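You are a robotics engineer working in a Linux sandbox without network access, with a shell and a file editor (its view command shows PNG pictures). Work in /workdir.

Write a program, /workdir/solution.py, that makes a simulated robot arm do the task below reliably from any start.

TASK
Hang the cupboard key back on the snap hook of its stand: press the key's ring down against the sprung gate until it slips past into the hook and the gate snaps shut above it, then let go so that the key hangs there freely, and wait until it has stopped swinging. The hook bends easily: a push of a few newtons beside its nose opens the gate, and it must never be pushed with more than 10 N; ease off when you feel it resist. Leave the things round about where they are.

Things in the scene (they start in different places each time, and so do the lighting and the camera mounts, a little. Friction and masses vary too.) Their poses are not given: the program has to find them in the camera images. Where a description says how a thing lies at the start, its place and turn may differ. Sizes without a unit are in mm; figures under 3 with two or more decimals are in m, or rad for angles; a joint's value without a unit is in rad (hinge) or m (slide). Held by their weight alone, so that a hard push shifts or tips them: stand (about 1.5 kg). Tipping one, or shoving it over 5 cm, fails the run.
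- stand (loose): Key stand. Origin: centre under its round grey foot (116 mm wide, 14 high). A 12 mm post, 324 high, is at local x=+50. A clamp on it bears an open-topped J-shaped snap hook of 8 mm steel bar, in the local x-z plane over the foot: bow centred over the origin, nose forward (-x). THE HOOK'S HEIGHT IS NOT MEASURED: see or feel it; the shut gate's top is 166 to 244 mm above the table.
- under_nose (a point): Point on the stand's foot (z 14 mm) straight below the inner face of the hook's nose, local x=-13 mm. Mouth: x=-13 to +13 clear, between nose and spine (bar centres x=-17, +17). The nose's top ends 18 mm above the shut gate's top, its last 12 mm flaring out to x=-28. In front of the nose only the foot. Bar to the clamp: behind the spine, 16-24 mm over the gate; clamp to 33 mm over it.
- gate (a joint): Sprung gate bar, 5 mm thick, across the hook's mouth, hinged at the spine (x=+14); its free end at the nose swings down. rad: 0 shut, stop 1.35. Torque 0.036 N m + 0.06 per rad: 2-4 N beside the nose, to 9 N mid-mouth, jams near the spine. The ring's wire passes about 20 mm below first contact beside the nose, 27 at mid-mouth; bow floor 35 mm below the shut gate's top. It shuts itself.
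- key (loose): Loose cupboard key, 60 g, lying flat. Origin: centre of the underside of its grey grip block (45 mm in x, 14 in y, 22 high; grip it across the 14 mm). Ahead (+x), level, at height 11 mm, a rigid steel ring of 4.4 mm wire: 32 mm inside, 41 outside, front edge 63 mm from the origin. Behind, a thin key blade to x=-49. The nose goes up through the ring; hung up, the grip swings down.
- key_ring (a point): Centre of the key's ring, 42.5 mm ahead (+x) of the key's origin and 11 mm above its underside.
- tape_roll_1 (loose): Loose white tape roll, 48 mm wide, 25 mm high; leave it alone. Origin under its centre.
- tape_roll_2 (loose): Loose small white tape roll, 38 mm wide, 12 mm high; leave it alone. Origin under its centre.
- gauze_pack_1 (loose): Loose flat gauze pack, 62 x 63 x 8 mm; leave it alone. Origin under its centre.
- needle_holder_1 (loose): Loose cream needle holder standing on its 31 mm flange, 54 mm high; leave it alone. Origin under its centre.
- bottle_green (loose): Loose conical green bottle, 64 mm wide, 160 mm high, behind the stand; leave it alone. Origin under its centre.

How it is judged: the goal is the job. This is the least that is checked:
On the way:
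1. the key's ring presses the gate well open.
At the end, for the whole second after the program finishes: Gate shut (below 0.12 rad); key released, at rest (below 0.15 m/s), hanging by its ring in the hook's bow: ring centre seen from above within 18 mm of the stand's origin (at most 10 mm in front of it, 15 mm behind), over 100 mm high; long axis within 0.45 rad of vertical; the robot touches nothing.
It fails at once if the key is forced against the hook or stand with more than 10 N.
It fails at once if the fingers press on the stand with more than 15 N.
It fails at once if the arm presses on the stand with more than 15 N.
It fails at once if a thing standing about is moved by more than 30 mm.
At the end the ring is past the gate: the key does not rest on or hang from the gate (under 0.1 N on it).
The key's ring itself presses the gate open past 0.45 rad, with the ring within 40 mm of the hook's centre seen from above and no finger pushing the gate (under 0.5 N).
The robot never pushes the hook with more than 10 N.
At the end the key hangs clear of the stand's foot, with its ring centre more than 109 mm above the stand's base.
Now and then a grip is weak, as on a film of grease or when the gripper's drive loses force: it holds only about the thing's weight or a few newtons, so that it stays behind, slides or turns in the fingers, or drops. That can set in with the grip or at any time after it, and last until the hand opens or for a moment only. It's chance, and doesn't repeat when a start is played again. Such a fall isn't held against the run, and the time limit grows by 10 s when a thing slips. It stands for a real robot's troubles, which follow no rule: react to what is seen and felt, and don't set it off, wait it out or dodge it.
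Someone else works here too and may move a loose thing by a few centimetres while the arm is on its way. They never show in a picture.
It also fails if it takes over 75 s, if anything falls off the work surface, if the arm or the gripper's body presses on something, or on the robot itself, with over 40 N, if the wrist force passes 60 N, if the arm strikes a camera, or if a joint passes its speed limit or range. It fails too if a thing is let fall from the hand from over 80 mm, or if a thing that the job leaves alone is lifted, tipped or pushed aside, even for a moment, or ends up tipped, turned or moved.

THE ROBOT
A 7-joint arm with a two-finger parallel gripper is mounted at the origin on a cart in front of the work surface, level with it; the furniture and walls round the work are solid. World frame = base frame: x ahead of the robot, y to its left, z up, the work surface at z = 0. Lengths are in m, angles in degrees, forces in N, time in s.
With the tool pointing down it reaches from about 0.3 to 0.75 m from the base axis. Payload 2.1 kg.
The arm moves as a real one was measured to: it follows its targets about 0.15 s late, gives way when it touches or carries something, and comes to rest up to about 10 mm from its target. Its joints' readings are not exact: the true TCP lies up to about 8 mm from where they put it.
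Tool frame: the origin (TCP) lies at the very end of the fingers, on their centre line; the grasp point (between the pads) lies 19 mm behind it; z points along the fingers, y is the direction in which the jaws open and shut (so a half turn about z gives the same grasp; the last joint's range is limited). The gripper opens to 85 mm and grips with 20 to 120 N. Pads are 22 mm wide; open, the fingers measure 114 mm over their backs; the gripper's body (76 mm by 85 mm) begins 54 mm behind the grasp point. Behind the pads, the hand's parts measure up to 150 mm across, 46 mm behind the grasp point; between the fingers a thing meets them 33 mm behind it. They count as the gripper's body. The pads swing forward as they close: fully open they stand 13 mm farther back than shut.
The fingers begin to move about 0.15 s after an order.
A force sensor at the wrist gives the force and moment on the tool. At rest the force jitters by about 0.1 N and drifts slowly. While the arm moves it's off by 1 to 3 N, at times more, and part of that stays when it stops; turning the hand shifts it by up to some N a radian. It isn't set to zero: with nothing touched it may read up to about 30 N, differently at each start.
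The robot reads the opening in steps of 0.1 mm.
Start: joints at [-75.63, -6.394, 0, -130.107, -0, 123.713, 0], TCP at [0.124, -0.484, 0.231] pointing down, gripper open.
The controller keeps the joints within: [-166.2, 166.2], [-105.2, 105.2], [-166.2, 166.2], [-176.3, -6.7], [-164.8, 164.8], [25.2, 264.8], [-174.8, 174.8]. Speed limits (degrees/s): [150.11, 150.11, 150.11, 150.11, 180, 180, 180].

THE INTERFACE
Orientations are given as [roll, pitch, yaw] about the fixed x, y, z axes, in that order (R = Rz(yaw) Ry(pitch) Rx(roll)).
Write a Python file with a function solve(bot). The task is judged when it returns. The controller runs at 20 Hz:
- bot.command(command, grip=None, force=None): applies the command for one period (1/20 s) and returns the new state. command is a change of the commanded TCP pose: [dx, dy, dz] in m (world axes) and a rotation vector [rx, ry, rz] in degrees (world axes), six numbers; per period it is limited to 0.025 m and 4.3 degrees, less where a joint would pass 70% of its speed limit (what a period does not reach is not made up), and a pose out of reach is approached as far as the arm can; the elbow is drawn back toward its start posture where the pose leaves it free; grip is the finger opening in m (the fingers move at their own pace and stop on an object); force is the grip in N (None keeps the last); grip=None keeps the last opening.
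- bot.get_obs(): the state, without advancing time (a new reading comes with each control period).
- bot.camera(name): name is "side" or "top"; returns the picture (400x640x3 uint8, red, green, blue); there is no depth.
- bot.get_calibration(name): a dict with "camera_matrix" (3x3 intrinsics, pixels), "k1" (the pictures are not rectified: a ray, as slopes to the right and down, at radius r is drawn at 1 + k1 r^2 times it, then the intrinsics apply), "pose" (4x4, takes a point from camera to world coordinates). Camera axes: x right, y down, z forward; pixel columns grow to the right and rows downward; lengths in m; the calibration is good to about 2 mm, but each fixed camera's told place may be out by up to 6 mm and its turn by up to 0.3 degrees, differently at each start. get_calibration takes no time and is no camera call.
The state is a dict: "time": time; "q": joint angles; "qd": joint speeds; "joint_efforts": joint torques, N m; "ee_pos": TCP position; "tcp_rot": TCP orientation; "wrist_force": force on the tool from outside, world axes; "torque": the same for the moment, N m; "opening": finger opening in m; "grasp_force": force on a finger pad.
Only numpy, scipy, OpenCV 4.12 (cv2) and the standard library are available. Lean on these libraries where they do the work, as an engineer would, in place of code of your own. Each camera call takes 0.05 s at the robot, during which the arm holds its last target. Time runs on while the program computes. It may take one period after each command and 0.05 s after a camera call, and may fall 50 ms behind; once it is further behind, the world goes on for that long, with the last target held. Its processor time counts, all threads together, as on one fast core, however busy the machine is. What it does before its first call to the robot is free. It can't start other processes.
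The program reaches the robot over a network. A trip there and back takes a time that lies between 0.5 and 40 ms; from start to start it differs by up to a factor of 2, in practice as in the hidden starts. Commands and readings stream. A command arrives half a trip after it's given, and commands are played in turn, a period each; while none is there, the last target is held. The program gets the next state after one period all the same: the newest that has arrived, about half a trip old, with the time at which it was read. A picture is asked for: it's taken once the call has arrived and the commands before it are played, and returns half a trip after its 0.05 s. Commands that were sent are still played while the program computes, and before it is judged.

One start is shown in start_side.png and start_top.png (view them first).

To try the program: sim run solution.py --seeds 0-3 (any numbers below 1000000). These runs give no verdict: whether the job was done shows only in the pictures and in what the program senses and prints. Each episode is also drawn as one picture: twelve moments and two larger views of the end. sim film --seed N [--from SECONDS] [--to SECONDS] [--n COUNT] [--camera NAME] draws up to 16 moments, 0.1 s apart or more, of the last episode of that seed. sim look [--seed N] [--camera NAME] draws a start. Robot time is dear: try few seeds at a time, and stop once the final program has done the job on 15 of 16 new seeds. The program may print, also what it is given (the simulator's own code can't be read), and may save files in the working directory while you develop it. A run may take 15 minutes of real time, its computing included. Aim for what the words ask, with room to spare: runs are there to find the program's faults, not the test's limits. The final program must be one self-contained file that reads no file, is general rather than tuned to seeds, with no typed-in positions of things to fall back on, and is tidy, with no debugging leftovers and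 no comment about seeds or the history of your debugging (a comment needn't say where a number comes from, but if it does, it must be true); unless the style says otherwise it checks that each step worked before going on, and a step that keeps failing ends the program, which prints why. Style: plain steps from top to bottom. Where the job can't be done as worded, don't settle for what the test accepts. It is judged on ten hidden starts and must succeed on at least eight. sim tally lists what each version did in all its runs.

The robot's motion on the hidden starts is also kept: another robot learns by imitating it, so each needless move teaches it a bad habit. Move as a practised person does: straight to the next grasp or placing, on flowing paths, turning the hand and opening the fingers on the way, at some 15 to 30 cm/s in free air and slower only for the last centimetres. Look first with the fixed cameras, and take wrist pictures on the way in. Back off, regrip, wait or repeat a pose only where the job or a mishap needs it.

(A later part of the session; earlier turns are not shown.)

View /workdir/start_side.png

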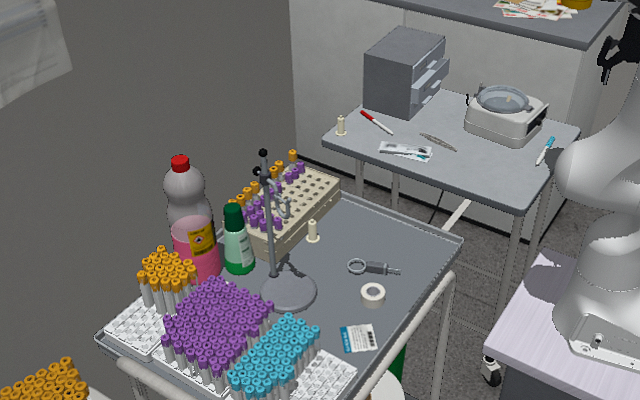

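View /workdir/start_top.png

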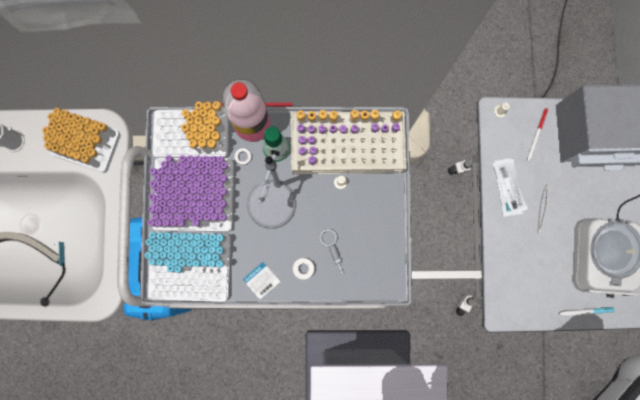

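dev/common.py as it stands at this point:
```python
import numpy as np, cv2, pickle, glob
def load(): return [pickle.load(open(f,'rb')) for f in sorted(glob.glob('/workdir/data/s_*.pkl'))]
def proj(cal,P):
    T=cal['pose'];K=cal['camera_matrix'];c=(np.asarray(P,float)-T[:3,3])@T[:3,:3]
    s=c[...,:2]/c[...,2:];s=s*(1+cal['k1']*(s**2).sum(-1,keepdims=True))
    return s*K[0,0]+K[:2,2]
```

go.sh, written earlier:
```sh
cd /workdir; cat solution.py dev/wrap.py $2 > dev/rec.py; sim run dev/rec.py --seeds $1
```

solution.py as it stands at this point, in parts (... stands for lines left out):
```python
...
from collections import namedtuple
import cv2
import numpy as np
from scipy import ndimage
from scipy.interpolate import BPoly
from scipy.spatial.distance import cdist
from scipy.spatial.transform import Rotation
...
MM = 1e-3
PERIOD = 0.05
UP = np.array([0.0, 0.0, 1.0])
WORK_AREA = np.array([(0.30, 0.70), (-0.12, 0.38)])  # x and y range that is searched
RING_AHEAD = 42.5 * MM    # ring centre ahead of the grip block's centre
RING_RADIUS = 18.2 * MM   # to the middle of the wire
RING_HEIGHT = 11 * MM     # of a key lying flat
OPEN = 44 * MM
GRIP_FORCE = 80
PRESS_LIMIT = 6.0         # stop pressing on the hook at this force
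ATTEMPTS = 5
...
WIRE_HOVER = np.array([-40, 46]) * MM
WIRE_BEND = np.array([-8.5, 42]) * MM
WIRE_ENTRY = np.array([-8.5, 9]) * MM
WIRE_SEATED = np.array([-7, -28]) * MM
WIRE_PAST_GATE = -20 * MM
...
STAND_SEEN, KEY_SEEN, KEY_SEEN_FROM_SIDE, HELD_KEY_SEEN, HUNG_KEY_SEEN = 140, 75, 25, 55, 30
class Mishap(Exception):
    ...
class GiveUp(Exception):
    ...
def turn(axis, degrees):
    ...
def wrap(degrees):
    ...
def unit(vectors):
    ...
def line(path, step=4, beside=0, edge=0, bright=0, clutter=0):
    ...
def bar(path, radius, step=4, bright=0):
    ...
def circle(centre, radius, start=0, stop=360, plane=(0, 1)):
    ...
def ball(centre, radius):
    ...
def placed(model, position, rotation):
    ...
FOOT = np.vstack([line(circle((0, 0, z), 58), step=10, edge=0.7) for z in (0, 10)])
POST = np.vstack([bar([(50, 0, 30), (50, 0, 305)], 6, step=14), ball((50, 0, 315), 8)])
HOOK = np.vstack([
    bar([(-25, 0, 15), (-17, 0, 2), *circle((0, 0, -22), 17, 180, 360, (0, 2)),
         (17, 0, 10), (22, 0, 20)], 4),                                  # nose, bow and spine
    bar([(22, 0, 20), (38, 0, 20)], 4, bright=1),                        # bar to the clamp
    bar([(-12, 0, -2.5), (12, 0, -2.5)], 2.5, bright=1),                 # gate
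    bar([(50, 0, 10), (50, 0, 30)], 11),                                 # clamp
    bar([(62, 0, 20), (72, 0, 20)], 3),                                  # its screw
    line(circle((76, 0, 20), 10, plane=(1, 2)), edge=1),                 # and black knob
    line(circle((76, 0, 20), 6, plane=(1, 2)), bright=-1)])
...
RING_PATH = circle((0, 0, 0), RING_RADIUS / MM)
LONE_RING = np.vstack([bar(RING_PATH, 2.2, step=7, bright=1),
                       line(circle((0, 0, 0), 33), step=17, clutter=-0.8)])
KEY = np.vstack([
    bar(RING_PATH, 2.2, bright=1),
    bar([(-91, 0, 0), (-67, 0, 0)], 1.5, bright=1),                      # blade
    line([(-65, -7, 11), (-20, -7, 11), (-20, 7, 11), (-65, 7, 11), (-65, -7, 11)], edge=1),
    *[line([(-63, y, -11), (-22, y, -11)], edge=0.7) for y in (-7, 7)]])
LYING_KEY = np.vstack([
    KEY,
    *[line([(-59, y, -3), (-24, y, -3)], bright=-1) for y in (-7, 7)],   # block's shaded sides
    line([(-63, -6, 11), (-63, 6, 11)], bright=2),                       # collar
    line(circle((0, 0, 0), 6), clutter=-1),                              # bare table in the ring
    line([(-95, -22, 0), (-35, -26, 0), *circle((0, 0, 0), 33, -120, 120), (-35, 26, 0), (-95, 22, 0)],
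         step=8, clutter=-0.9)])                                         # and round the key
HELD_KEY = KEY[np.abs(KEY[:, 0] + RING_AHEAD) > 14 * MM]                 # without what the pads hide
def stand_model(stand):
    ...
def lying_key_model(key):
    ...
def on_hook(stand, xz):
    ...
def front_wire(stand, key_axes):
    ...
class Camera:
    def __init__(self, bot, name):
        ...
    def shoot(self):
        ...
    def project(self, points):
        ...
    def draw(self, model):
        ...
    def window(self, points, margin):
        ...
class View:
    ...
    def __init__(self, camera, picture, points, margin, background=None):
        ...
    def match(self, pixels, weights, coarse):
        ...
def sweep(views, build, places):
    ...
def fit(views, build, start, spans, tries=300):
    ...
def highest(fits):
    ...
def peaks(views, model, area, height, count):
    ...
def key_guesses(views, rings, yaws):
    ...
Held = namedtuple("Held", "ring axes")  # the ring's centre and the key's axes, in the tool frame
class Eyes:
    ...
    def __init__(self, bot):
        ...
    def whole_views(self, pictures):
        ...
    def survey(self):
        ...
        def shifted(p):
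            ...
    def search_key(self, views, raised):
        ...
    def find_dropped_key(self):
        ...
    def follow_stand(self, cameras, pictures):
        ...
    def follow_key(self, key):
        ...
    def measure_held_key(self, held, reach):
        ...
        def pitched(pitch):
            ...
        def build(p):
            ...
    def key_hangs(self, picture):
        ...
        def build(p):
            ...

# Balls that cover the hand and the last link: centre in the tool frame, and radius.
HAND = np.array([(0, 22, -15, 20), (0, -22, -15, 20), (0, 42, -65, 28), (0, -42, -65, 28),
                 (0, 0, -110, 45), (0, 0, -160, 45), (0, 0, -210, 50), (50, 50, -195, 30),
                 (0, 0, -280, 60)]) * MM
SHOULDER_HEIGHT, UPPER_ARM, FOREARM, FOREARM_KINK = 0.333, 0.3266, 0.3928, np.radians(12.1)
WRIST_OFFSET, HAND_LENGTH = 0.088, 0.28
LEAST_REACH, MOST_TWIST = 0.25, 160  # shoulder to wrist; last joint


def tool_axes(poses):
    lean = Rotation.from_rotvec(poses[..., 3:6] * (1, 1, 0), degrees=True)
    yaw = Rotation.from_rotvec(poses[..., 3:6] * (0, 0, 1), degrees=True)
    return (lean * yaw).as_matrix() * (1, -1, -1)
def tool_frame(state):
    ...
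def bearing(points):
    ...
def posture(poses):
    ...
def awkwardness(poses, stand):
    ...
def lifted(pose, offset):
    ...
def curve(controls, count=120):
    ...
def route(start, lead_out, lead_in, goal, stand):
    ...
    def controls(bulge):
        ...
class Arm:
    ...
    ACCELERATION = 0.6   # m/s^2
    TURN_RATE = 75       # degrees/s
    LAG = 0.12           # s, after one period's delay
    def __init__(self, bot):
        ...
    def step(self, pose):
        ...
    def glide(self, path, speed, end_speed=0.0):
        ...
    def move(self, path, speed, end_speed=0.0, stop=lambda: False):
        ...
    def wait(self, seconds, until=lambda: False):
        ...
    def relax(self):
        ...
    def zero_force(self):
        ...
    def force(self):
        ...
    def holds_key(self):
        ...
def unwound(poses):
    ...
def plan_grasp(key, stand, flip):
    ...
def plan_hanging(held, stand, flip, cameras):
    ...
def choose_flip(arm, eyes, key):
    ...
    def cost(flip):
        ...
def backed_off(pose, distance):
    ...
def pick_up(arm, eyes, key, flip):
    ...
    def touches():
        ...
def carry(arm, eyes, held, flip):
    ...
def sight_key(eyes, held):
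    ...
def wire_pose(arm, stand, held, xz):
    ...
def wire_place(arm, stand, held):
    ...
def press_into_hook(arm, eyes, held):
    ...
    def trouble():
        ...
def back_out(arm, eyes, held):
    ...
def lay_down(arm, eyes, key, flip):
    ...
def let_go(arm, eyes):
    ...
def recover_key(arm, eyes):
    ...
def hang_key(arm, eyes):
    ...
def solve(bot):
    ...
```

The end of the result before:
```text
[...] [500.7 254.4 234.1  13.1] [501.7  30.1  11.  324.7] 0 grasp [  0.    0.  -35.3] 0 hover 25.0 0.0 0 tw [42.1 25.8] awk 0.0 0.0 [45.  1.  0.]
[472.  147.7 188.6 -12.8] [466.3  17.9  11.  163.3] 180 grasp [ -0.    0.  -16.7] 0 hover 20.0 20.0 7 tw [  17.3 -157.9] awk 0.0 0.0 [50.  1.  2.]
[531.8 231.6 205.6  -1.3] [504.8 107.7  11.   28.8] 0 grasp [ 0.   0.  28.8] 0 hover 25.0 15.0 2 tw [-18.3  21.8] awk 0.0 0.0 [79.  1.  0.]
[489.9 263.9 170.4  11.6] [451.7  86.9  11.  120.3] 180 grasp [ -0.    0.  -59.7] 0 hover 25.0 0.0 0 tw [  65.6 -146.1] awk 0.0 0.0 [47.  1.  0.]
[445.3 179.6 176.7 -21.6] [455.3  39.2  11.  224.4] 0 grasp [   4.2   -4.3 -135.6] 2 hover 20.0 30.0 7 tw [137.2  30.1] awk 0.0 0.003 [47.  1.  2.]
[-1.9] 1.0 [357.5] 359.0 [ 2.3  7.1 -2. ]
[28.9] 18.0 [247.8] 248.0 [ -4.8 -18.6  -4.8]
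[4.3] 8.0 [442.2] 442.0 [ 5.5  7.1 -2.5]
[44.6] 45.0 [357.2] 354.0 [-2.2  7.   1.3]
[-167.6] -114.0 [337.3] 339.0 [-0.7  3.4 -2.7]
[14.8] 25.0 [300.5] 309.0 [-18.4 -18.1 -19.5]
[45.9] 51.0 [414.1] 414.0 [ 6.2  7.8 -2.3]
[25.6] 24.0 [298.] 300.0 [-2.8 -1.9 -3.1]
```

```bash
cd /workdir; sed -i 's/LEAST_REACH, MOST_TWIST = 0.25, 160/LEAST_REACH, MOST_TWIST = 0.25, 155/' solution.py; bash dev/go.sh 0-3
```

```text
seed 0: ran (25.41 s, 0.77 s of it while the program computed)
  peaks (forces smoothed over 0.04 s; joint_speed as a share of its limit): {'wrist_N': 13.12, 'joint_speed': 0.63}
  printed:
    The key hangs still on the hook.
    tag 66149 stand [456.6  58.6 216.9   8.3]
     0.00-0.62 Eyes.survey [463.7 167.3  11.  156.1]
     3.97-4.19 Eyes.follow_key [463.7 167.3  11.  156.1]
     8.39-8.55 held (array([-37.6,   8.3,  -9.1]), np.float64(-11.6)) 79
     11.45-11.61 held (array([-35.6,   5. ,  -3.5]), np.float64(-3.7)) 107
       wire [ -4.1  -3.2 -35. ]
     8.55-11.66 press_into_hook True 107
     24.05-24.05 Eyes.key_hangs True 40
     11.66-24.05 let_go None 40
seed 1: ran (24.13 s, 1.18 s of it while the program computed)
  peaks (forces smoothed over 0.04 s; joint_speed as a share of its limit): {'wrist_N': 6.9, 'joint_speed': 0.42}
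  printed:
    The key hangs still on the hook.
    tag 65925 stand [517.9 272.3 191.4  21.5]
     0.00-1.09 Eyes.survey [420.6 165.4  11.  183.6]
     4.14-4.28 Eyes.follow_key [420.6 165.4  11.  183.6]
     9.12-9.40 held (array([-30.5,   2.8,  -7.6]), np.float64(5.6)) 94
     12.20-12.41 held (array([-30.6,   2.8,  -9.3]), np.float64(5.7)) 98
       wire [ -8.    1.1 -27.7]
     9.40-12.41 press_into_hook True 98
     22.82-22.82 Eyes.key_hangs True 36
     12.41-22.82 let_go None 36
seed 2: ran (25.59 s, 1.3 s of it while the program computed)
  peaks (forces smoothed over 0.04 s; joint_speed as a share of its limit): {'wrist_N': 5.36, 'joint_speed': 0.33}; upsets: ['key was moved 19 mm at 3.3 s']
  printed:
    The key hangs still on the hook.
    tag 52197 stand [506.1 251.6 210.5 -18.2]
     0.00-1.18 Eyes.survey [557.2 -11.6  11.  353.8]
     3.83-3.97 Eyes.follow_key [572.5 -18.7  11.  351.3]
     7.82-8.11 held (array([43.9, -4.6, -5.7]), np.float64(1.7)) 114
     10.81-10.97 held (array([44.2, -3.2, -5.5]), np.float64(4.7)) 90
       wire [ -4.9   0.7 -28.1]
     8.11-10.97 press_into_hook True 90
     24.20-24.20 Eyes.key_hangs True 63
     10.97-24.20 let_go None 63
seed 3: ran (23.33 s, 1.28 s of it while the program computed)
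  peaks (forces smoothed over 0.04 s; joint_speed as a share of its limit): {'wrist_N': 6.05, 'joint_speed': 0.59}; upsets: ['key was moved 25 mm at 2.8 s']
  printed:
    The key hangs still on the hook.
    tag 67448 stand [489.  189.9 172.8   3.7]
     0.00-1.15 Eyes.survey [499.8  27.8  11.    7.4]
     3.80-3.95 Eyes.follow_key [486.7  50.1  11.    8. ]
     7.55-7.85 held (array([45.4,  6.4, -6.1]), np.float64(3.0)) 95
     10.50-10.75 held (array([44.1,  6.4, -9.5]), np.float64(3.1)) 105
       wire [ -7.9  -0.6 -29.4]
     7.85-10.75 press_into_hook True 105
     21.95-21.95 Eyes.key_hangs True 44
     10.75-21.95 let_go None 44
seed 0 drawn, picture: /workdir/pics/film_20_0.png
seed 1 drawn, picture: /workdir/pics/film_20_1.png
seed 2 drawn, picture: /workdir/pics/film_20_2.png
seed 3 drawn, picture: /workdir/pics/film_20_3.png
4 run
```

View /workdir/pics/film_20_0.png

```bash
cd /workdir/dev; cat > an.py <<'E'
import sys;sys.path.insert(0,'/workdir')
from common import pickle,glob
from solution import *
np.set_printoptions(suppress=True,precision=1,linewidth=220)
class B:
    def __init__(s,d):s.d=d
    def get_calibration(s,n):return s.d['cal'][n]
def ld(tag):
    d=pickle.load(open(f'/workdir/data/r_{tag}.pkl','rb'));e=Eyes(B(d));e.stand=d['stand']
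    for c,p in zip(e.cameras,d['places']):c.place=p
    e.first_pictures=[p[1] for p in d['pics'][:2]]
    return d,e
def trace(tag,t0=None,t1=None,k=2):
    d,e=ld(tag);H=[x for x in d['ev'] if x[0]=='Eyes.measure_held_key' and x[3]];h=Held(*H[0][3])
    if t0 is None:t0=H[0][1]-.8;t1=H[1][2]+.6
    class A:pass
    for s,p,tr,z,g in d['log'][::k]:
        if t0<=s['time']<=t1:
            a=A();a.state=s;print('%.2f'%s['time'],'wire',wire_place(a,e.stand,h)*1e3,'F',(s['wrist_force']-z)@turn('z',e.stand[3]),'err',(s['ee_pos']-p[:3])*1e3,'trim',tr*1e3,'z %.1f'%(s['ee_pos'][2]*1e3),'op %.1f %.0f'%(s['opening']*1e3,s['grasp_force']),s['q'][[3,6]].round())
def held_pics(tags):
    rows=[]
    for tag in tags:
        d,e=ld(tag);row=[]
        for n,a,b,r,s,k in [x for x in d['ev'] if x[0]=='Eyes.measure_held_key'][:2]:
            pos,ax=tool_frame(d['pics'][k-2][2])
            for c,(_,im,_) in zip(e.cameras,d['pics'][k-2:k]):
                p=c.project(on_hook(e.stand,(-.035,.0))[None])[0][0].round().astype(int)-40
                t=cv2.resize(im[p[1]:p[1]+80,p[0]:p[0]+80,::-1],None,fx=6,fy=6,interpolation=cv2.INTER_CUBIC)
                for m,col in([(placed(HELD_KEY,pos+ax@r[0],ax@r[1]),(0,0,255))] if r else [])+[(stand_model(e.stand),(0,255,0))]:
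                    for u in c.draw(m[m[:,7]>0])[0]: cv2.circle(t,tuple(((u-p+.5)*6-.5).round().astype(int).tolist()),1,col,-1)
                row.append(t)
        while len(row)<4:row.append(row[0]*0)
        rows.append(np.hstack(row))
    cv2.imwrite('/workdir/pics/z.png',np.vstack(rows))
E
python3 -c "
from an import *
trace(66149);print();trace(66149,4,6,1);print();trace(52197);held_pics([66149,65925,52197,67448])"
```

View /workdir/pics/z.png

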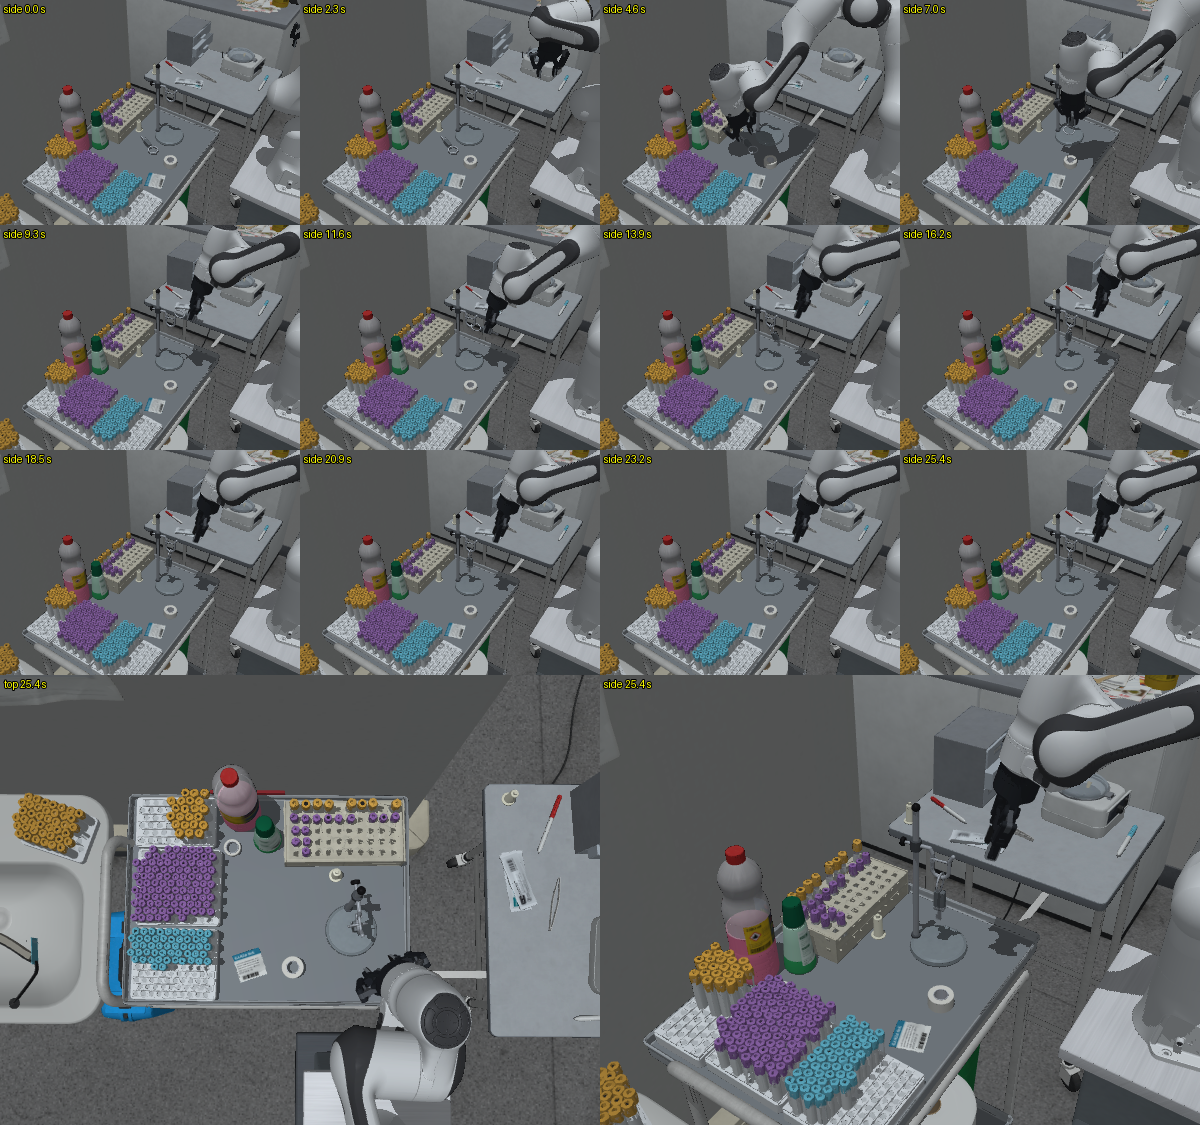

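```text
7.59 wire [-69.2  83.9  24. ] F [ 1.6 -0.4  0. ] err [ 3.2 17.2 -4.8] trim [-4.4 -0.1  6.6] z 224.0 op 12.9 74 [-163.  132.]
7.69 wire [-70.4  65.9  33.2] F [ 0.8 -0.5  1. ] err [ 0.8 14.5 -3. ] trim [-4.3 -0.2  6.6] z 230.8 op 12.9 74 [-164.  135.]
7.79 wire [-70.9  49.   41.2] F [ 1.8 -0.8  1. ] err [-1.7 11.3 -1. ] trim [-4.2 -0.3  6.5] z 236.7 op 12.9 74 [-165.  137.]
7.89 wire [-70.5  34.1  47.6] F [ 2.2 -0.9  1.2] err [-4.2  8.2  0.8] trim [-4.1 -0.4  6.4] z 241.2 op 12.9 74 [-166.  140.]
7.99 wire [-69.   21.7  52.2] F [ 0.5 -2.1  0.6] err [-6.8  5.2  2.3] trim [-3.8 -0.4  6.2] z 244.5 op 12.9 74 [-166.  142.]
8.09 wire [-67.5  12.1  54.2] F [ 1.5 -1.6  0.4] err [-11.5   1.5   3.3] trim [-3.3 -0.3  5.8] z 245.6 op 12.9 74 [-166.  143.]
8.19 wire [-66.5   6.3  55.1] F [ 1.7 -1.9  0.8] err [-14.5  -2.6   4.5] trim [-2.   0.2  5.1] z 246.0 op 12.9 74 [-166.  145.]
8.29 wire [-65.1   4.9  55.4] F [ 2.1 -1.3  0.5] err [-13.5  -3.1   4.6] trim [1.2 1.4 3.8] z 246.1 op 12.9 74 [-166.  145.]
8.39 wire [-63.1   4.6  54.8] F [ 1.7 -1.6  1. ] err [-11.7  -2.7   4. ] trim [5.6 2.6 2.1] z 245.5 op 12.9 74 [-166.  146.]
8.70 wire [-55.    3.2  50.2] F [ 0.2 -0.3 -0.4] err [-5.4 -2.7  0. ] trim [8.7 3.8 1.3] z 241.2 op 12.9 74 [-165.  146.]
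8.80 wire [-52.8   2.7  50.3] F [-0.   0.  -0.5] err [-9.  -2.9  1.5] trim [10.4  4.8  1.5] z 241.2 op 12.9 74 [-164.  146.]
8.90 wire [-47.9   2.3  51. ] F [-0.3 -0.5 -0.3] err [-9.6 -2.8  3.7] trim [12.2  5.8  1.2] z 241.6 op 12.9 74 [-164.  146.]
9.00 wire [-41.2   2.3  50.4] F [-0.3 -0.5  0.4] err [-8.5 -1.8  5.3] trim [13.6  6.6  0.3] z 240.9 op 12.9 74 [-163.  146.]
9.10 wire [-33.9   2.6  47.9] F [-0.3 -0.1 -0.1] err [-6.6 -0.7  5.6] trim [14.5  7.1 -0.7] z 238.3 op 12.9 74 [-162.  146.]
9.20 wire [-26.8   2.7  43.6] F [ 0.2 -0.5 -0.3] err [-4.6  0.3  4.8] trim [14.9  7.2 -1.6] z 234.2 op 12.9 74 [-162.  146.]
9.30 wire [-20.4   2.5  38.4] F [ 0.2 -0.3 -0.5] err [-2.7  1.   3.8] trim [14.6  7.  -2.1] z 229.1 op 12.9 74 [-161.  146.]
9.40 wire [-15.1   2.1  32.7] F [-0.2 -0.1  0.3] err [-1.2  1.3  3. ] trim [14.   6.6 -2. ] z 223.6 op 12.9 74 [-161.  146.]
9.50 wire [-11.1   1.7  27.2] F [ 0.1  0.  -0.2] err [-0.1  1.4  3. ] trim [13.1  6.2 -1.5] z 218.3 op 12.9 74 [-160.  146.]
9.60 wire [-8.4  1.2 21.9] F [ 0.7 -0.5  0.3] err [0.7 1.3 3.4] trim [12.   5.8 -0.9] z 213.0 op 12.9 74 [-160.  146.]
9.70 wire [-6.7  0.6 17.1] F [ 0.4 -0.  -0.4] err [1.5 1.  4.7] trim [11.   5.4 -0.3] z 208.3 op 12.9 74 [-160.  146.]
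9.80 wire [-5.4  0.2 12.8] F [ 0.3 -0.  -0. ] err [2.6 0.8 4.5] trim [10.   5.1 -0. ] z 204.1 op 12.9 74 [-160.  146.]
9.90 wire [-5.1 -0.1  8.5] F [-0.   0.2 -0.6] err [2.7 0.7 2.7] trim [8.7 4.9 0.2] z 199.8 op 12.9 74 [-160.  146.]
10.00 wire [-5.  -0.1  6.2] F [-0.2  0.1  1.6] err [2.7 0.7 2.8] trim [7.4 4.8 0.6] z 197.4 op 12.9 74 [-161.  146.]
10.10 wire [-5.1 -0.1  5.5] F [0.3 0.  2.1] err [2.6 0.8 4.4] trim [6.1 4.7 0.5] z 196.5 op 12.9 74 [-161.  146.]
10.20 wire [-5.4 -0.   4.4] F [0.5 0.3 2.2] err [2.3 0.9 5.6] trim [ 4.9  4.5 -0.2] z 195.2 op 12.9 74 [-161.  146.]
10.30 wire [-6.3  0.1  2.3] F [ 0.4 -0.2  2.7] err [1.2 0.8 6. ] trim [ 3.9  4.3 -1.4] z 193.1 op 12.9 74 [-162.  146.]
10.40 wire [-7.9  0.2 -0.5] F [-0.2  0.2  2.7] err [-0.4  0.7  5.6] trim [ 3.4  4.2 -2.6] z 190.2 op 12.9 74 [-162.  146.]
10.50 wire [-9.7  0.3 -3.7] F [-0.3 -0.2  2.9] err [-2.3  0.6  4.8] trim [ 3.5  4.1 -3.7] z 186.9 op 12.9 74 [-163.  146.]
10.60 wire [-11.    0.4  -7.2] F [-0.7 -0.4  2.4] err [-3.6  0.4  3.8] trim [ 4.3  4.1 -4.5] z 183.4 op 12.9 74 [-163.  146.]
10.70 wire [-12.    0.4 -11.2] F [-0.5 -0.5  2. ] err [-4.7  0.2  2.3] trim [ 5.6  4.1 -4.9] z 179.5 op 12.9 74 [-164.  146.]
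10.80 wire [-11.7   0.4 -15.1] F [-0.4 -0.6 -0. ] err [-4.5  0.2  0.9] trim [ 7.2  4.1 -4.7] z 175.5 op 12.9 74 [-164.  145.]
10.90 wire [-10.5   0.5 -19.2] F [ 0.4 -0.3 -0.3] err [-3.4  0.4 -0.6] trim [ 8.7  4.1 -4. ] z 171.5 op 12.9 74 [-164.  145.]
11.00 wire [ -9.4   0.5 -22.7] F [ 0.3 -0.2 -0.6] err [-2.3  0.5 -1.6] trim [ 9.7  4.1 -2.7] z 168.0 op 12.9 74 [-164.  145.]
11.10 wire [ -8.2   0.3 -24.9] F [ 0.3 -0.4 -0.3] err [-1.2  0.4 -1.4] trim [10.4  4.  -1.1] z 165.7 op 12.9 74 [-164.  145.]
11.20 wire [ -6.9   0.2 -25.7] F [ 0.   0.2 -0.3] err [0.1 0.4 0.2] trim [10.5  3.9  0.2] z 164.9 op 12.9 74 [-164.  145.]
11.30 wire [ -6.2   0.  -26.3] F [ 0.1 -0.2  0.2] err [0.7 0.4 1.7] trim [10.3  3.8  0.8] z 164.3 op 12.9 74 [-164.  144.]
11.40 wire [ -5.7  -0.  -26.7] F [ 0.4 -0.   0.3] err [1.3 0.4 1.2] trim [9.9 3.7 0.9] z 163.8 op 12.9 74 [-163.  144.]
11.71 wire [ -5.6   0.  -26.8] F [0.4 0.1 0.2] err [1.5 0.4 1.1] trim [9.3 3.6 0.7] z 163.7 op 12.9 74 [-163.  144.]
11.81 wire [ -5.6   0.  -26.8] F [0.4 0.1 0.2] err [1.5 0.5 1.1] trim [8.7 3.5 0.3] z 163.7 op 12.9 74 [-163.  144.]
11.91 wire [ -5.6   0.  -26.8] F [ 0.  -0.   0.4] err [1.5 0.4 1.1] trim [ 8.1  3.4 -0.2] z 163.7 op 22.5 0 [-163.  144.]
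12.01 wire [ -5.6  -0.1 -26.8] F [ 0.1 -0.1  0.3] err [1.5 0.3 1.1] trim [ 7.5  3.3 -0.7] z 163.7 op 37.4 0 [-163.  144.]
12.11 wire [ -5.6  -0.2 -26.9] F [ 0.2 -0.1  0.3] err [ 1.9  0.4 -0.4] trim [ 6.9  3.2 -1.1] z 163.6 op 44.0 0 [-163.  144.]
12.21 wire [ -5.6  -0.2 -26.9] F [ 0.1 -0.1  0.3] err [ 4.2  1.1 -7.5] trim [ 6.2  3.1 -1.1] z 163.6 op 44.0 0 [-163.  144.]

4.24 wire [  46.1  127.5 -135.5] F [-1.5 -0.1  0.3] err [ -1.4   9.  -11.1] trim [ 6.5  8.5 -5.9] z 77.7 op 44.0 0 [-120.   73.]
4.29 wire [  47.6  128.6 -134.5] F [-1.5  0.5  0.4] err [ 0.  11.8 -4.8] trim [ 6.6  7.7 -4.8] z 78.7 op 44.0 0 [-120.   73.]
4.34 wire [  48.6  128.9 -134.1] F [-1.4  0.9  1.2] err [ 1.  13.9  1.4] trim [ 6.5  6.  -3.2] z 79.1 op 44.0 0 [-120.   73.]
4.39 wire [  48.4  127.5 -135.1] F [-1.7  1.7  0.8] err [ 1.1 14.1  6.2] trim [ 6.4  4.4 -2.5] z 78.1 op 44.0 0 [-120.   73.]
4.44 wire [  47.7  124.5 -137.5] F [-1.3  0.8  0.9] err [ 0.8 12.5  9.6] trim [ 6.3  3.  -2.3] z 75.8 op 44.0 0 [-120.   73.]
4.49 wire [  46.9  120.6 -140.9] F [-1.1  1.1  0.6] err [ 0.6 10.1 12. ] trim [ 6.2  2.  -2.3] z 72.4 op 44.0 0 [-120.   73.]
4.54 wire [  46.   116.4 -145.3] F [-0.7  0.9  0.3] err [ 0.4  7.3 13.4] trim [ 6.1  1.3 -2.5] z 68.1 op 44.0 0 [-120.   73.]
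4.59 wire [  45.   112.3 -150.3] F [-1.  0. -0.] err [ 0.1  4.7 14.2] trim [ 6.1  0.9 -2.8] z 63.1 op 44.0 0 [-121.   73.]
4.64 wire [  43.9  108.5 -155.8] F [-0.8  0.   0.3] err [-0.4  2.2 13.7] trim [ 6.1  0.8 -3.1] z 57.7 op 44.0 0 [-121.   73.]
4.69 wire [  42.9  105.5 -161.4] F [-2.1 -0.8  0.6] err [-1.   0.2 12.3] trim [ 6.1  0.8 -3.4] z 52.1 op 44.0 0 [-122.   73.]
4.74 wire [  42.   103.1 -166.9] F [-1.6 -0.7  0.4] err [-1.4 -1.2 10.2] trim [ 6.2  1.1 -3.7] z 46.6 op 44.0 0 [-122.   73.]
4.79 wire [  41.4  101.6 -172. ] F [-1.9 -0.3 -0.3] err [-1.7 -2.6  5.6] trim [ 6.4  1.5 -3.9] z 41.5 op 44.0 0 [-122.   73.]
4.84 wire [  41.2  100.8 -176.3] F [-1.8 -0.4 -0.4] err [-1.8 -2.6  3.6] trim [ 6.7  2.1 -3.9] z 37.2 op 44.0 0 [-122.   73.]
4.89 wire [  41.4  100.6 -179.6] F [-1.6 -0.2  0. ] err [-1.5 -2.1  2.8] trim [ 7.   2.7 -3.6] z 33.9 op 44.0 0 [-122.   73.]
4.94 wire [  42.   100.6 -181.9] F [-1.1  0.1  0.4] err [-1.  -1.2  2.9] trim [ 7.2  3.3 -3.2] z 31.6 op 44.0 0 [-122.   73.]
4.99 wire [  42.6  100.7 -183.7] F [-1.1  0.1  0.2] err [-0.3 -0.3  3.6] trim [ 7.4  3.7 -2.9] z 29.9 op 44.0 0 [-122.   73.]
5.04 wire [  43.2  100.5 -185.3] F [-1.6  0.   0.2] err [0.4 0.4 4.5] trim [ 7.4  4.  -2.7] z 28.4 op 44.0 0 [-122.   73.]
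5.09 wire [  43.8  100.3 -186.7] F [-1.7  0.4  0.1] err [1.1 1.  5.6] trim [ 7.4  4.1 -2.6] z 27.1 op 44.0 0 [-122.   73.]
5.14 wire [  44.3   99.9 -188.2] F [-2.2  0.2 -0.3] err [1.7 1.4 6.5] trim [ 7.2  4.2 -2.8] z 25.6 op 44.0 0 [-122.   73.]
5.19 wire [  44.5   99.2 -190. ] F [-1.8 -0.2  0.4] err [2.  1.5 7.1] trim [ 6.9  4.2 -3.1] z 23.8 op 44.0 0 [-122.   73.]
5.24 wire [  44.6   98.5 -192.2] F [-1.3 -0.2  0.7] err [2.2 1.5 7.4] trim [ 6.6  4.2 -3.5] z 21.7 op 44.0 0 [-122.   73.]
5.29 wire [  44.5   97.6 -194.6] F [-1.3 -0.1  0.3] err [2.3 1.2 6.9] trim [ 6.3  4.1 -3.9] z 19.4 op 44.0 0 [-123.   73.]
5.34 wire [  44.2   96.7 -197.3] F [-1.5  0.3  0.4] err [2.1 0.5 4.8] trim [ 5.9  4.1 -4.3] z 16.7 op 44.0 0 [-123.   73.]
5.39 wire [  43.9   95.9 -199.9] F [-1.7  0.5 -0.2] err [ 2.  -0.4  2.2] trim [ 5.5  4.2 -4.6] z 14.1 op 44.0 0 [-123.   73.]
5.44 wire [  43.8   95.2 -202.1] F [-1.7  0.   0.1] err [ 2.  -1.1  0. ] trim [ 5.1  4.4 -4.6] z 11.9 op 44.0 0 [-123.   73.]
5.49 wire [  43.9   94.9 -203.7] F [-1.6  3.1  4.4] err [ 2.2 -1.3 -1.5] trim [ 4.8  4.7 -4.4] z 10.4 op 41.6 3 [-123.   73.]
5.54 wire [  45.5   97.9 -204.1] F [-0.   2.6  4.2] err [ 3.3  2.  -1.9] trim [ 4.3  5.  -3.9] z 10.0 op 34.4 2 [-123.   73.]
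5.59 wire [  46.2   99.8 -204.3] F [-0.8  2.   2.4] err [ 3.8  4.1 -2.1] trim [ 3.7  4.7 -3.4] z 9.8 op 27.0 1 [-123.   73.]
5.64 wire [  46.1  100.2 -204.9] F [-1.1  1.6  2.5] err [ 3.6  4.5 -2.7] trim [ 2.9  3.9 -2.9] z 9.2 op 19.4 1 [-123.   73.]
5.69 wire [  46.6  100.8 -204.1] F [-6.   4.7 20.4] err [ 4.   5.  -1.8] trim [ 2.2  3.  -2.3] z 10.1 op 13.3 75 [-123.   73.]
5.74 wire [  47.1  101.  -202.5] F [-0.9  0.8  1.4] err [ 4.4  5.1 -0.1] trim [ 1.4  2.  -1.9] z 11.8 op 12.9 74 [-123.   73.]
5.79 wire [  46.2   99.7 -203. ] F [-1.2  0.1  0.7] err [ 3.7  3.2 -2. ] trim [ 0.5  1.1 -1.8] z 11.3 op 12.9 74 [-123.   73.]
5.84 wire [  45.5   98.6 -203.7] F [-1.7  1.7  5.2] err [ 3.2  1.  -5.6] trim [-0.2  0.4 -1.4] z 10.6 op 12.9 75 [-123.   73.]
5.89 wire [  45.2   98.1 -203.3] F [-1.2  0.1  0.1] err [ 3.1 -1.  -9.6] trim [-0.8  0.1 -0.7] z 11.0 op 12.9 74 [-123.   73.]
5.94 wire [  44.3   97.4 -203.1] F [-1.1 -0.  -0.8] err [  2.8  -3.6 -15.1] trim [-1.3 -0.   0.2] z 11.2 op 12.9 74 [-123.   73.]
5.99 wire [  43.7   97.4 -201.8] F [-1.1 -0.  -1.5] err [  3.3  -5.7 -21. ] trim [-1.6  0.2  1.4] z 12.4 op 12.9 74 [-123.   73.]

7.07 wire [ -6.9 -64.4  13.8] F [-0.5  0.3 -0.8] err [  4.7 -17.5  -6.7] trim [-6.7  3.   7.8] z 202.9 op 12.2 82 [-154.   16.]
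7.17 wire [-24.  -47.7  23.5] F [ 0.3  0.5 -0.7] err [  0.9 -14.2  -5.1] trim [-6.5  2.9  7.8] z 210.8 op 12.2 82 [-155.   18.]
7.27 wire [-38.3 -33.2  31.9] F [-0.2 -0.9  0.2] err [ -3.  -11.2  -3.4] trim [-6.   2.6  7.8] z 217.6 op 12.2 82 [-155.   19.]
7.37 wire [-48.8 -21.2  38.9] F [-1.1 -0.2 -0.7] err [-6.5 -9.1 -1.7] trim [-5.3  2.2  7.7] z 223.2 op 12.2 82 [-156.   21.]
7.47 wire [-55.3 -11.5  44.5] F [-0.2 -0.3 -0.7] err [-10.6  -7.3   0.3] trim [-4.3  1.7  7.4] z 227.5 op 12.2 82 [-156.   22.]
7.57 wire [-57.6  -4.6  48.6] F [-0.5  0.2 -0.8] err [-15.5  -2.3   3.7] trim [-2.4  1.2  7. ] z 230.4 op 12.2 82 [-156.   23.]
7.67 wire [-55.9  -2.2  51.6] F [-0.3  0.  -0.7] err [-14.6  -0.4   6.3] trim [1.1 0.3 5.6] z 232.6 op 12.2 82 [-156.   24.]
7.77 wire [-52.2  -2.5  51.6] F [-1.  -0.2 -1. ] err [-10.9  -2.    5.9] trim [ 5.4 -0.2  3.3] z 232.2 op 12.2 82 [-156.   24.]
8.16 wire [-41.2  -0.8  44. ] F [ 0.7 -0.1 -0.1] err [ 0.1 -3.8 -1.8] trim [9.  0.4 1.1] z 224.5 op 12.2 82 [-155.   25.]
8.26 wire [-40.8  -0.3  44.4] F [ 0.2 -0.  -0.3] err [-3.4 -1.7 -0.7] trim [9.  1.7 1.9] z 225.0 op 12.2 82 [-155.   25.]
8.36 wire [-38.7  -0.2  45.3] F [-0.3 -0.1 -0.2] err [-6.6 -0.1  1.4] trim [9.5 2.5 2.2] z 225.7 op 12.2 82 [-155.   25.]
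8.46 wire [-33.6  -0.7  45.7] F [ 0.9 -0.1 -0.1] err [-7.1  0.1  3.8] trim [10.5  2.9  1.9] z 225.9 op 12.2 82 [-154.   25.]
8.56 wire [-27.   -1.3  44.5] F [ 0.6 -0.1 -0.3] err [-5.9 -0.4  5.5] trim [11.2  3.5  1.1] z 224.7 op 12.2 82 [-154.   25.]
8.66 wire [-20.6  -1.4  41.1] F [ 0.9  0.1 -0.1] err [-4.  -0.7  6.1] trim [11.5  4.1  0.1] z 221.4 op 12.2 82 [-154.   25.]
8.76 wire [-15.2  -1.   35.8] F [ 1.1  0.1 -0.3] err [-2.2 -0.6  5.6] trim [11.3  4.8 -0.6] z 216.2 op 12.2 82 [-153.   26.]
8.86 wire [-11.4  -0.2  29.5] F [ 0.5 -0.4  0. ] err [-0.7 -0.   4.8] trim [10.8  5.4 -1. ] z 210.0 op 12.2 82 [-153.   26.]
8.96 wire [-8.9  0.6 22.7] F [ 0.3 -0.3 -0.4] err [0.3 0.6 3.9] trim [10.1  5.6 -0.9] z 203.3 op 12.2 82 [-153.   27.]
9.06 wire [-7.5  1.2 16.3] F [ 0.8 -0.4  0.1] err [1.1 1.  3.5] trim [ 9.4  5.6 -0.3] z 197.0 op 12.2 82 [-153.   28.]
9.16 wire [-6.5  1.8 10.9] F [ 0.9 -0.4 -0.6] err [2.  1.3 2.2] trim [8.7 5.3 0.4] z 191.6 op 12.2 82 [-153.   29.]
9.26 wire [-6.1  2.4  6.7] F [ 0.8  0.1 -0.7] err [2.5 1.8 0.5] trim [7.7 4.8 1.3] z 187.4 op 12.2 82 [-153.   30.]
9.36 wire [-5.8  3.1  5. ] F [ 0.2 -0.5  1.8] err [2.9 2.4 1.2] trim [6.7 4.1 2.4] z 185.6 op 12.2 82 [-153.   30.]
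9.46 wire [-5.2  2.9  5.3] F [0.7 0.1 1. ] err [3.4 2.2 3.9] trim [5.4 3.2 2.7] z 185.8 op 12.2 82 [-153.   31.]
9.56 wire [-5.1  2.1  4.8] F [ 0.6 -0.2  2.1] err [3.3 1.4 5.7] trim [4.1 2.4 2.1] z 185.1 op 12.2 82 [-153.   31.]
9.66 wire [-5.3  0.9  3.7] F [ 1.2 -0.1  2.4] err [2.7 0.4 7. ] trim [2.9 1.9 0.7] z 183.9 op 12.2 82 [-153.   32.]
9.76 wire [-6.2 -0.5  1.4] F [ 0.7 -0.5  2.3] err [ 1.3 -0.7  7.1] trim [ 2.   1.9 -1.1] z 181.5 op 12.2 82 [-154.   32.]
9.86 wire [-7.8 -1.4 -2.1] F [ 0.4 -0.5  2.5] err [-0.6 -1.   6.1] trim [ 1.7  2.2 -2.8] z 178.0 op 12.2 82 [-154.   33.]
9.96 wire [-9.2 -2.  -6.2] F [-0.2 -1.1  2.8] err [-2.1 -1.2  4.5] trim [ 2.1  2.6 -4.1] z 173.9 op 12.2 82 [-154.   34.]
10.06 wire [ -9.4  -2.7 -10.5] F [-0.7 -1.1  3.2] err [-2.7 -1.7  2.7] trim [ 3.   3.  -4.8] z 169.6 op 12.2 82 [-155.   35.]
10.16 wire [ -9.   -3.3 -14.8] F [-1.6 -1.2  2.4] err [-2.6 -2.3  0.9] trim [ 4.   3.7 -4.8] z 165.3 op 12.2 82 [-155.   37.]
10.26 wire [ -9.4  -3.8 -20. ] F [ 0.5 -0.5  0.1] err [-3.3 -2.7 -1.6] trim [ 5.   4.6 -4. ] z 160.3 op 12.2 82 [-155.   38.]
10.36 wire [ -8.9  -3.4 -23.9] F [ 0.7 -0.4 -0.2] err [-2.6 -2.3 -2.9] trim [ 6.2  5.6 -2.3] z 156.5 op 12.2 82 [-154.   39.]
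10.46 wire [ -7.9  -2.4 -26.1] F [ 0.5 -0.3 -0.2] err [-1.4 -1.6 -2.6] trim [ 7.1  6.4 -0.3] z 154.4 op 12.2 82 [-154.   39.]
10.56 wire [ -7.   -0.7 -26.7] F [ 0.7 -0.2 -0.4] err [-0.1 -0.2 -0.7] trim [7.5 6.9 1.5] z 153.7 op 12.2 82 [-154.   40.]
10.66 wire [ -6.4   1.  -26.7] F [ 0.8  0.1 -0.3] err [0.9 1.2 1.3] trim [7.4 6.8 2.4] z 153.7 op 12.2 82 [-154.   40.]
10.76 wire [ -6.4   1.8 -27.1] F [ 0.5  0.2 -0.3] err [1.2 2.  0.9] trim [7.  6.2 2.6] z 153.3 op 12.2 82 [-153.   41.]
11.02 wire [ -4.2   0.  -27.1] F [ 0.6 -0.3 -0.1] err [ 2.7 -0.2  0.9] trim [6.5 5.5 2.6] z 153.3 op 12.2 82 [-153.   41.]
11.12 wire [ -4.   -0.1 -27. ] F [ 0.4 -0.1 -0.2] err [ 2.8 -0.4  0.9] trim [5.4 5.6 2.3] z 153.3 op 12.2 82 [-153.   41.]
11.22 wire [ -3.8  -0.1 -26.8] F [ 0.4 -0.1  0.6] err [ 3.  -0.4  1.1] trim [4.2 5.9 1.9] z 153.5 op 21.8 0 [-153.   41.]
11.32 wire [ -3.8   0.1 -26.6] F [ 0.4 -0.2  0.7] err [ 3.1 -0.3  1.2] trim [3.  6.1 1.4] z 153.6 op 36.7 0 [-153.   41.]
11.42 wire [ -4.4   0.7 -26.5] F [ 0.7 -0.   0.7] err [ 3.4  0.4 -0.1] trim [1.7 6.2 0.9] z 153.7 op 44.0 0 [-153.   41.]
11.52 wire [ -5.6   1.3 -26.8] F [ 0.8 -0.3  0.2] err [ 5.7  1.4 -7.1] trim [0.6 6.  0.8] z 153.5 op 44.0 0 [-153.   41.]
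```

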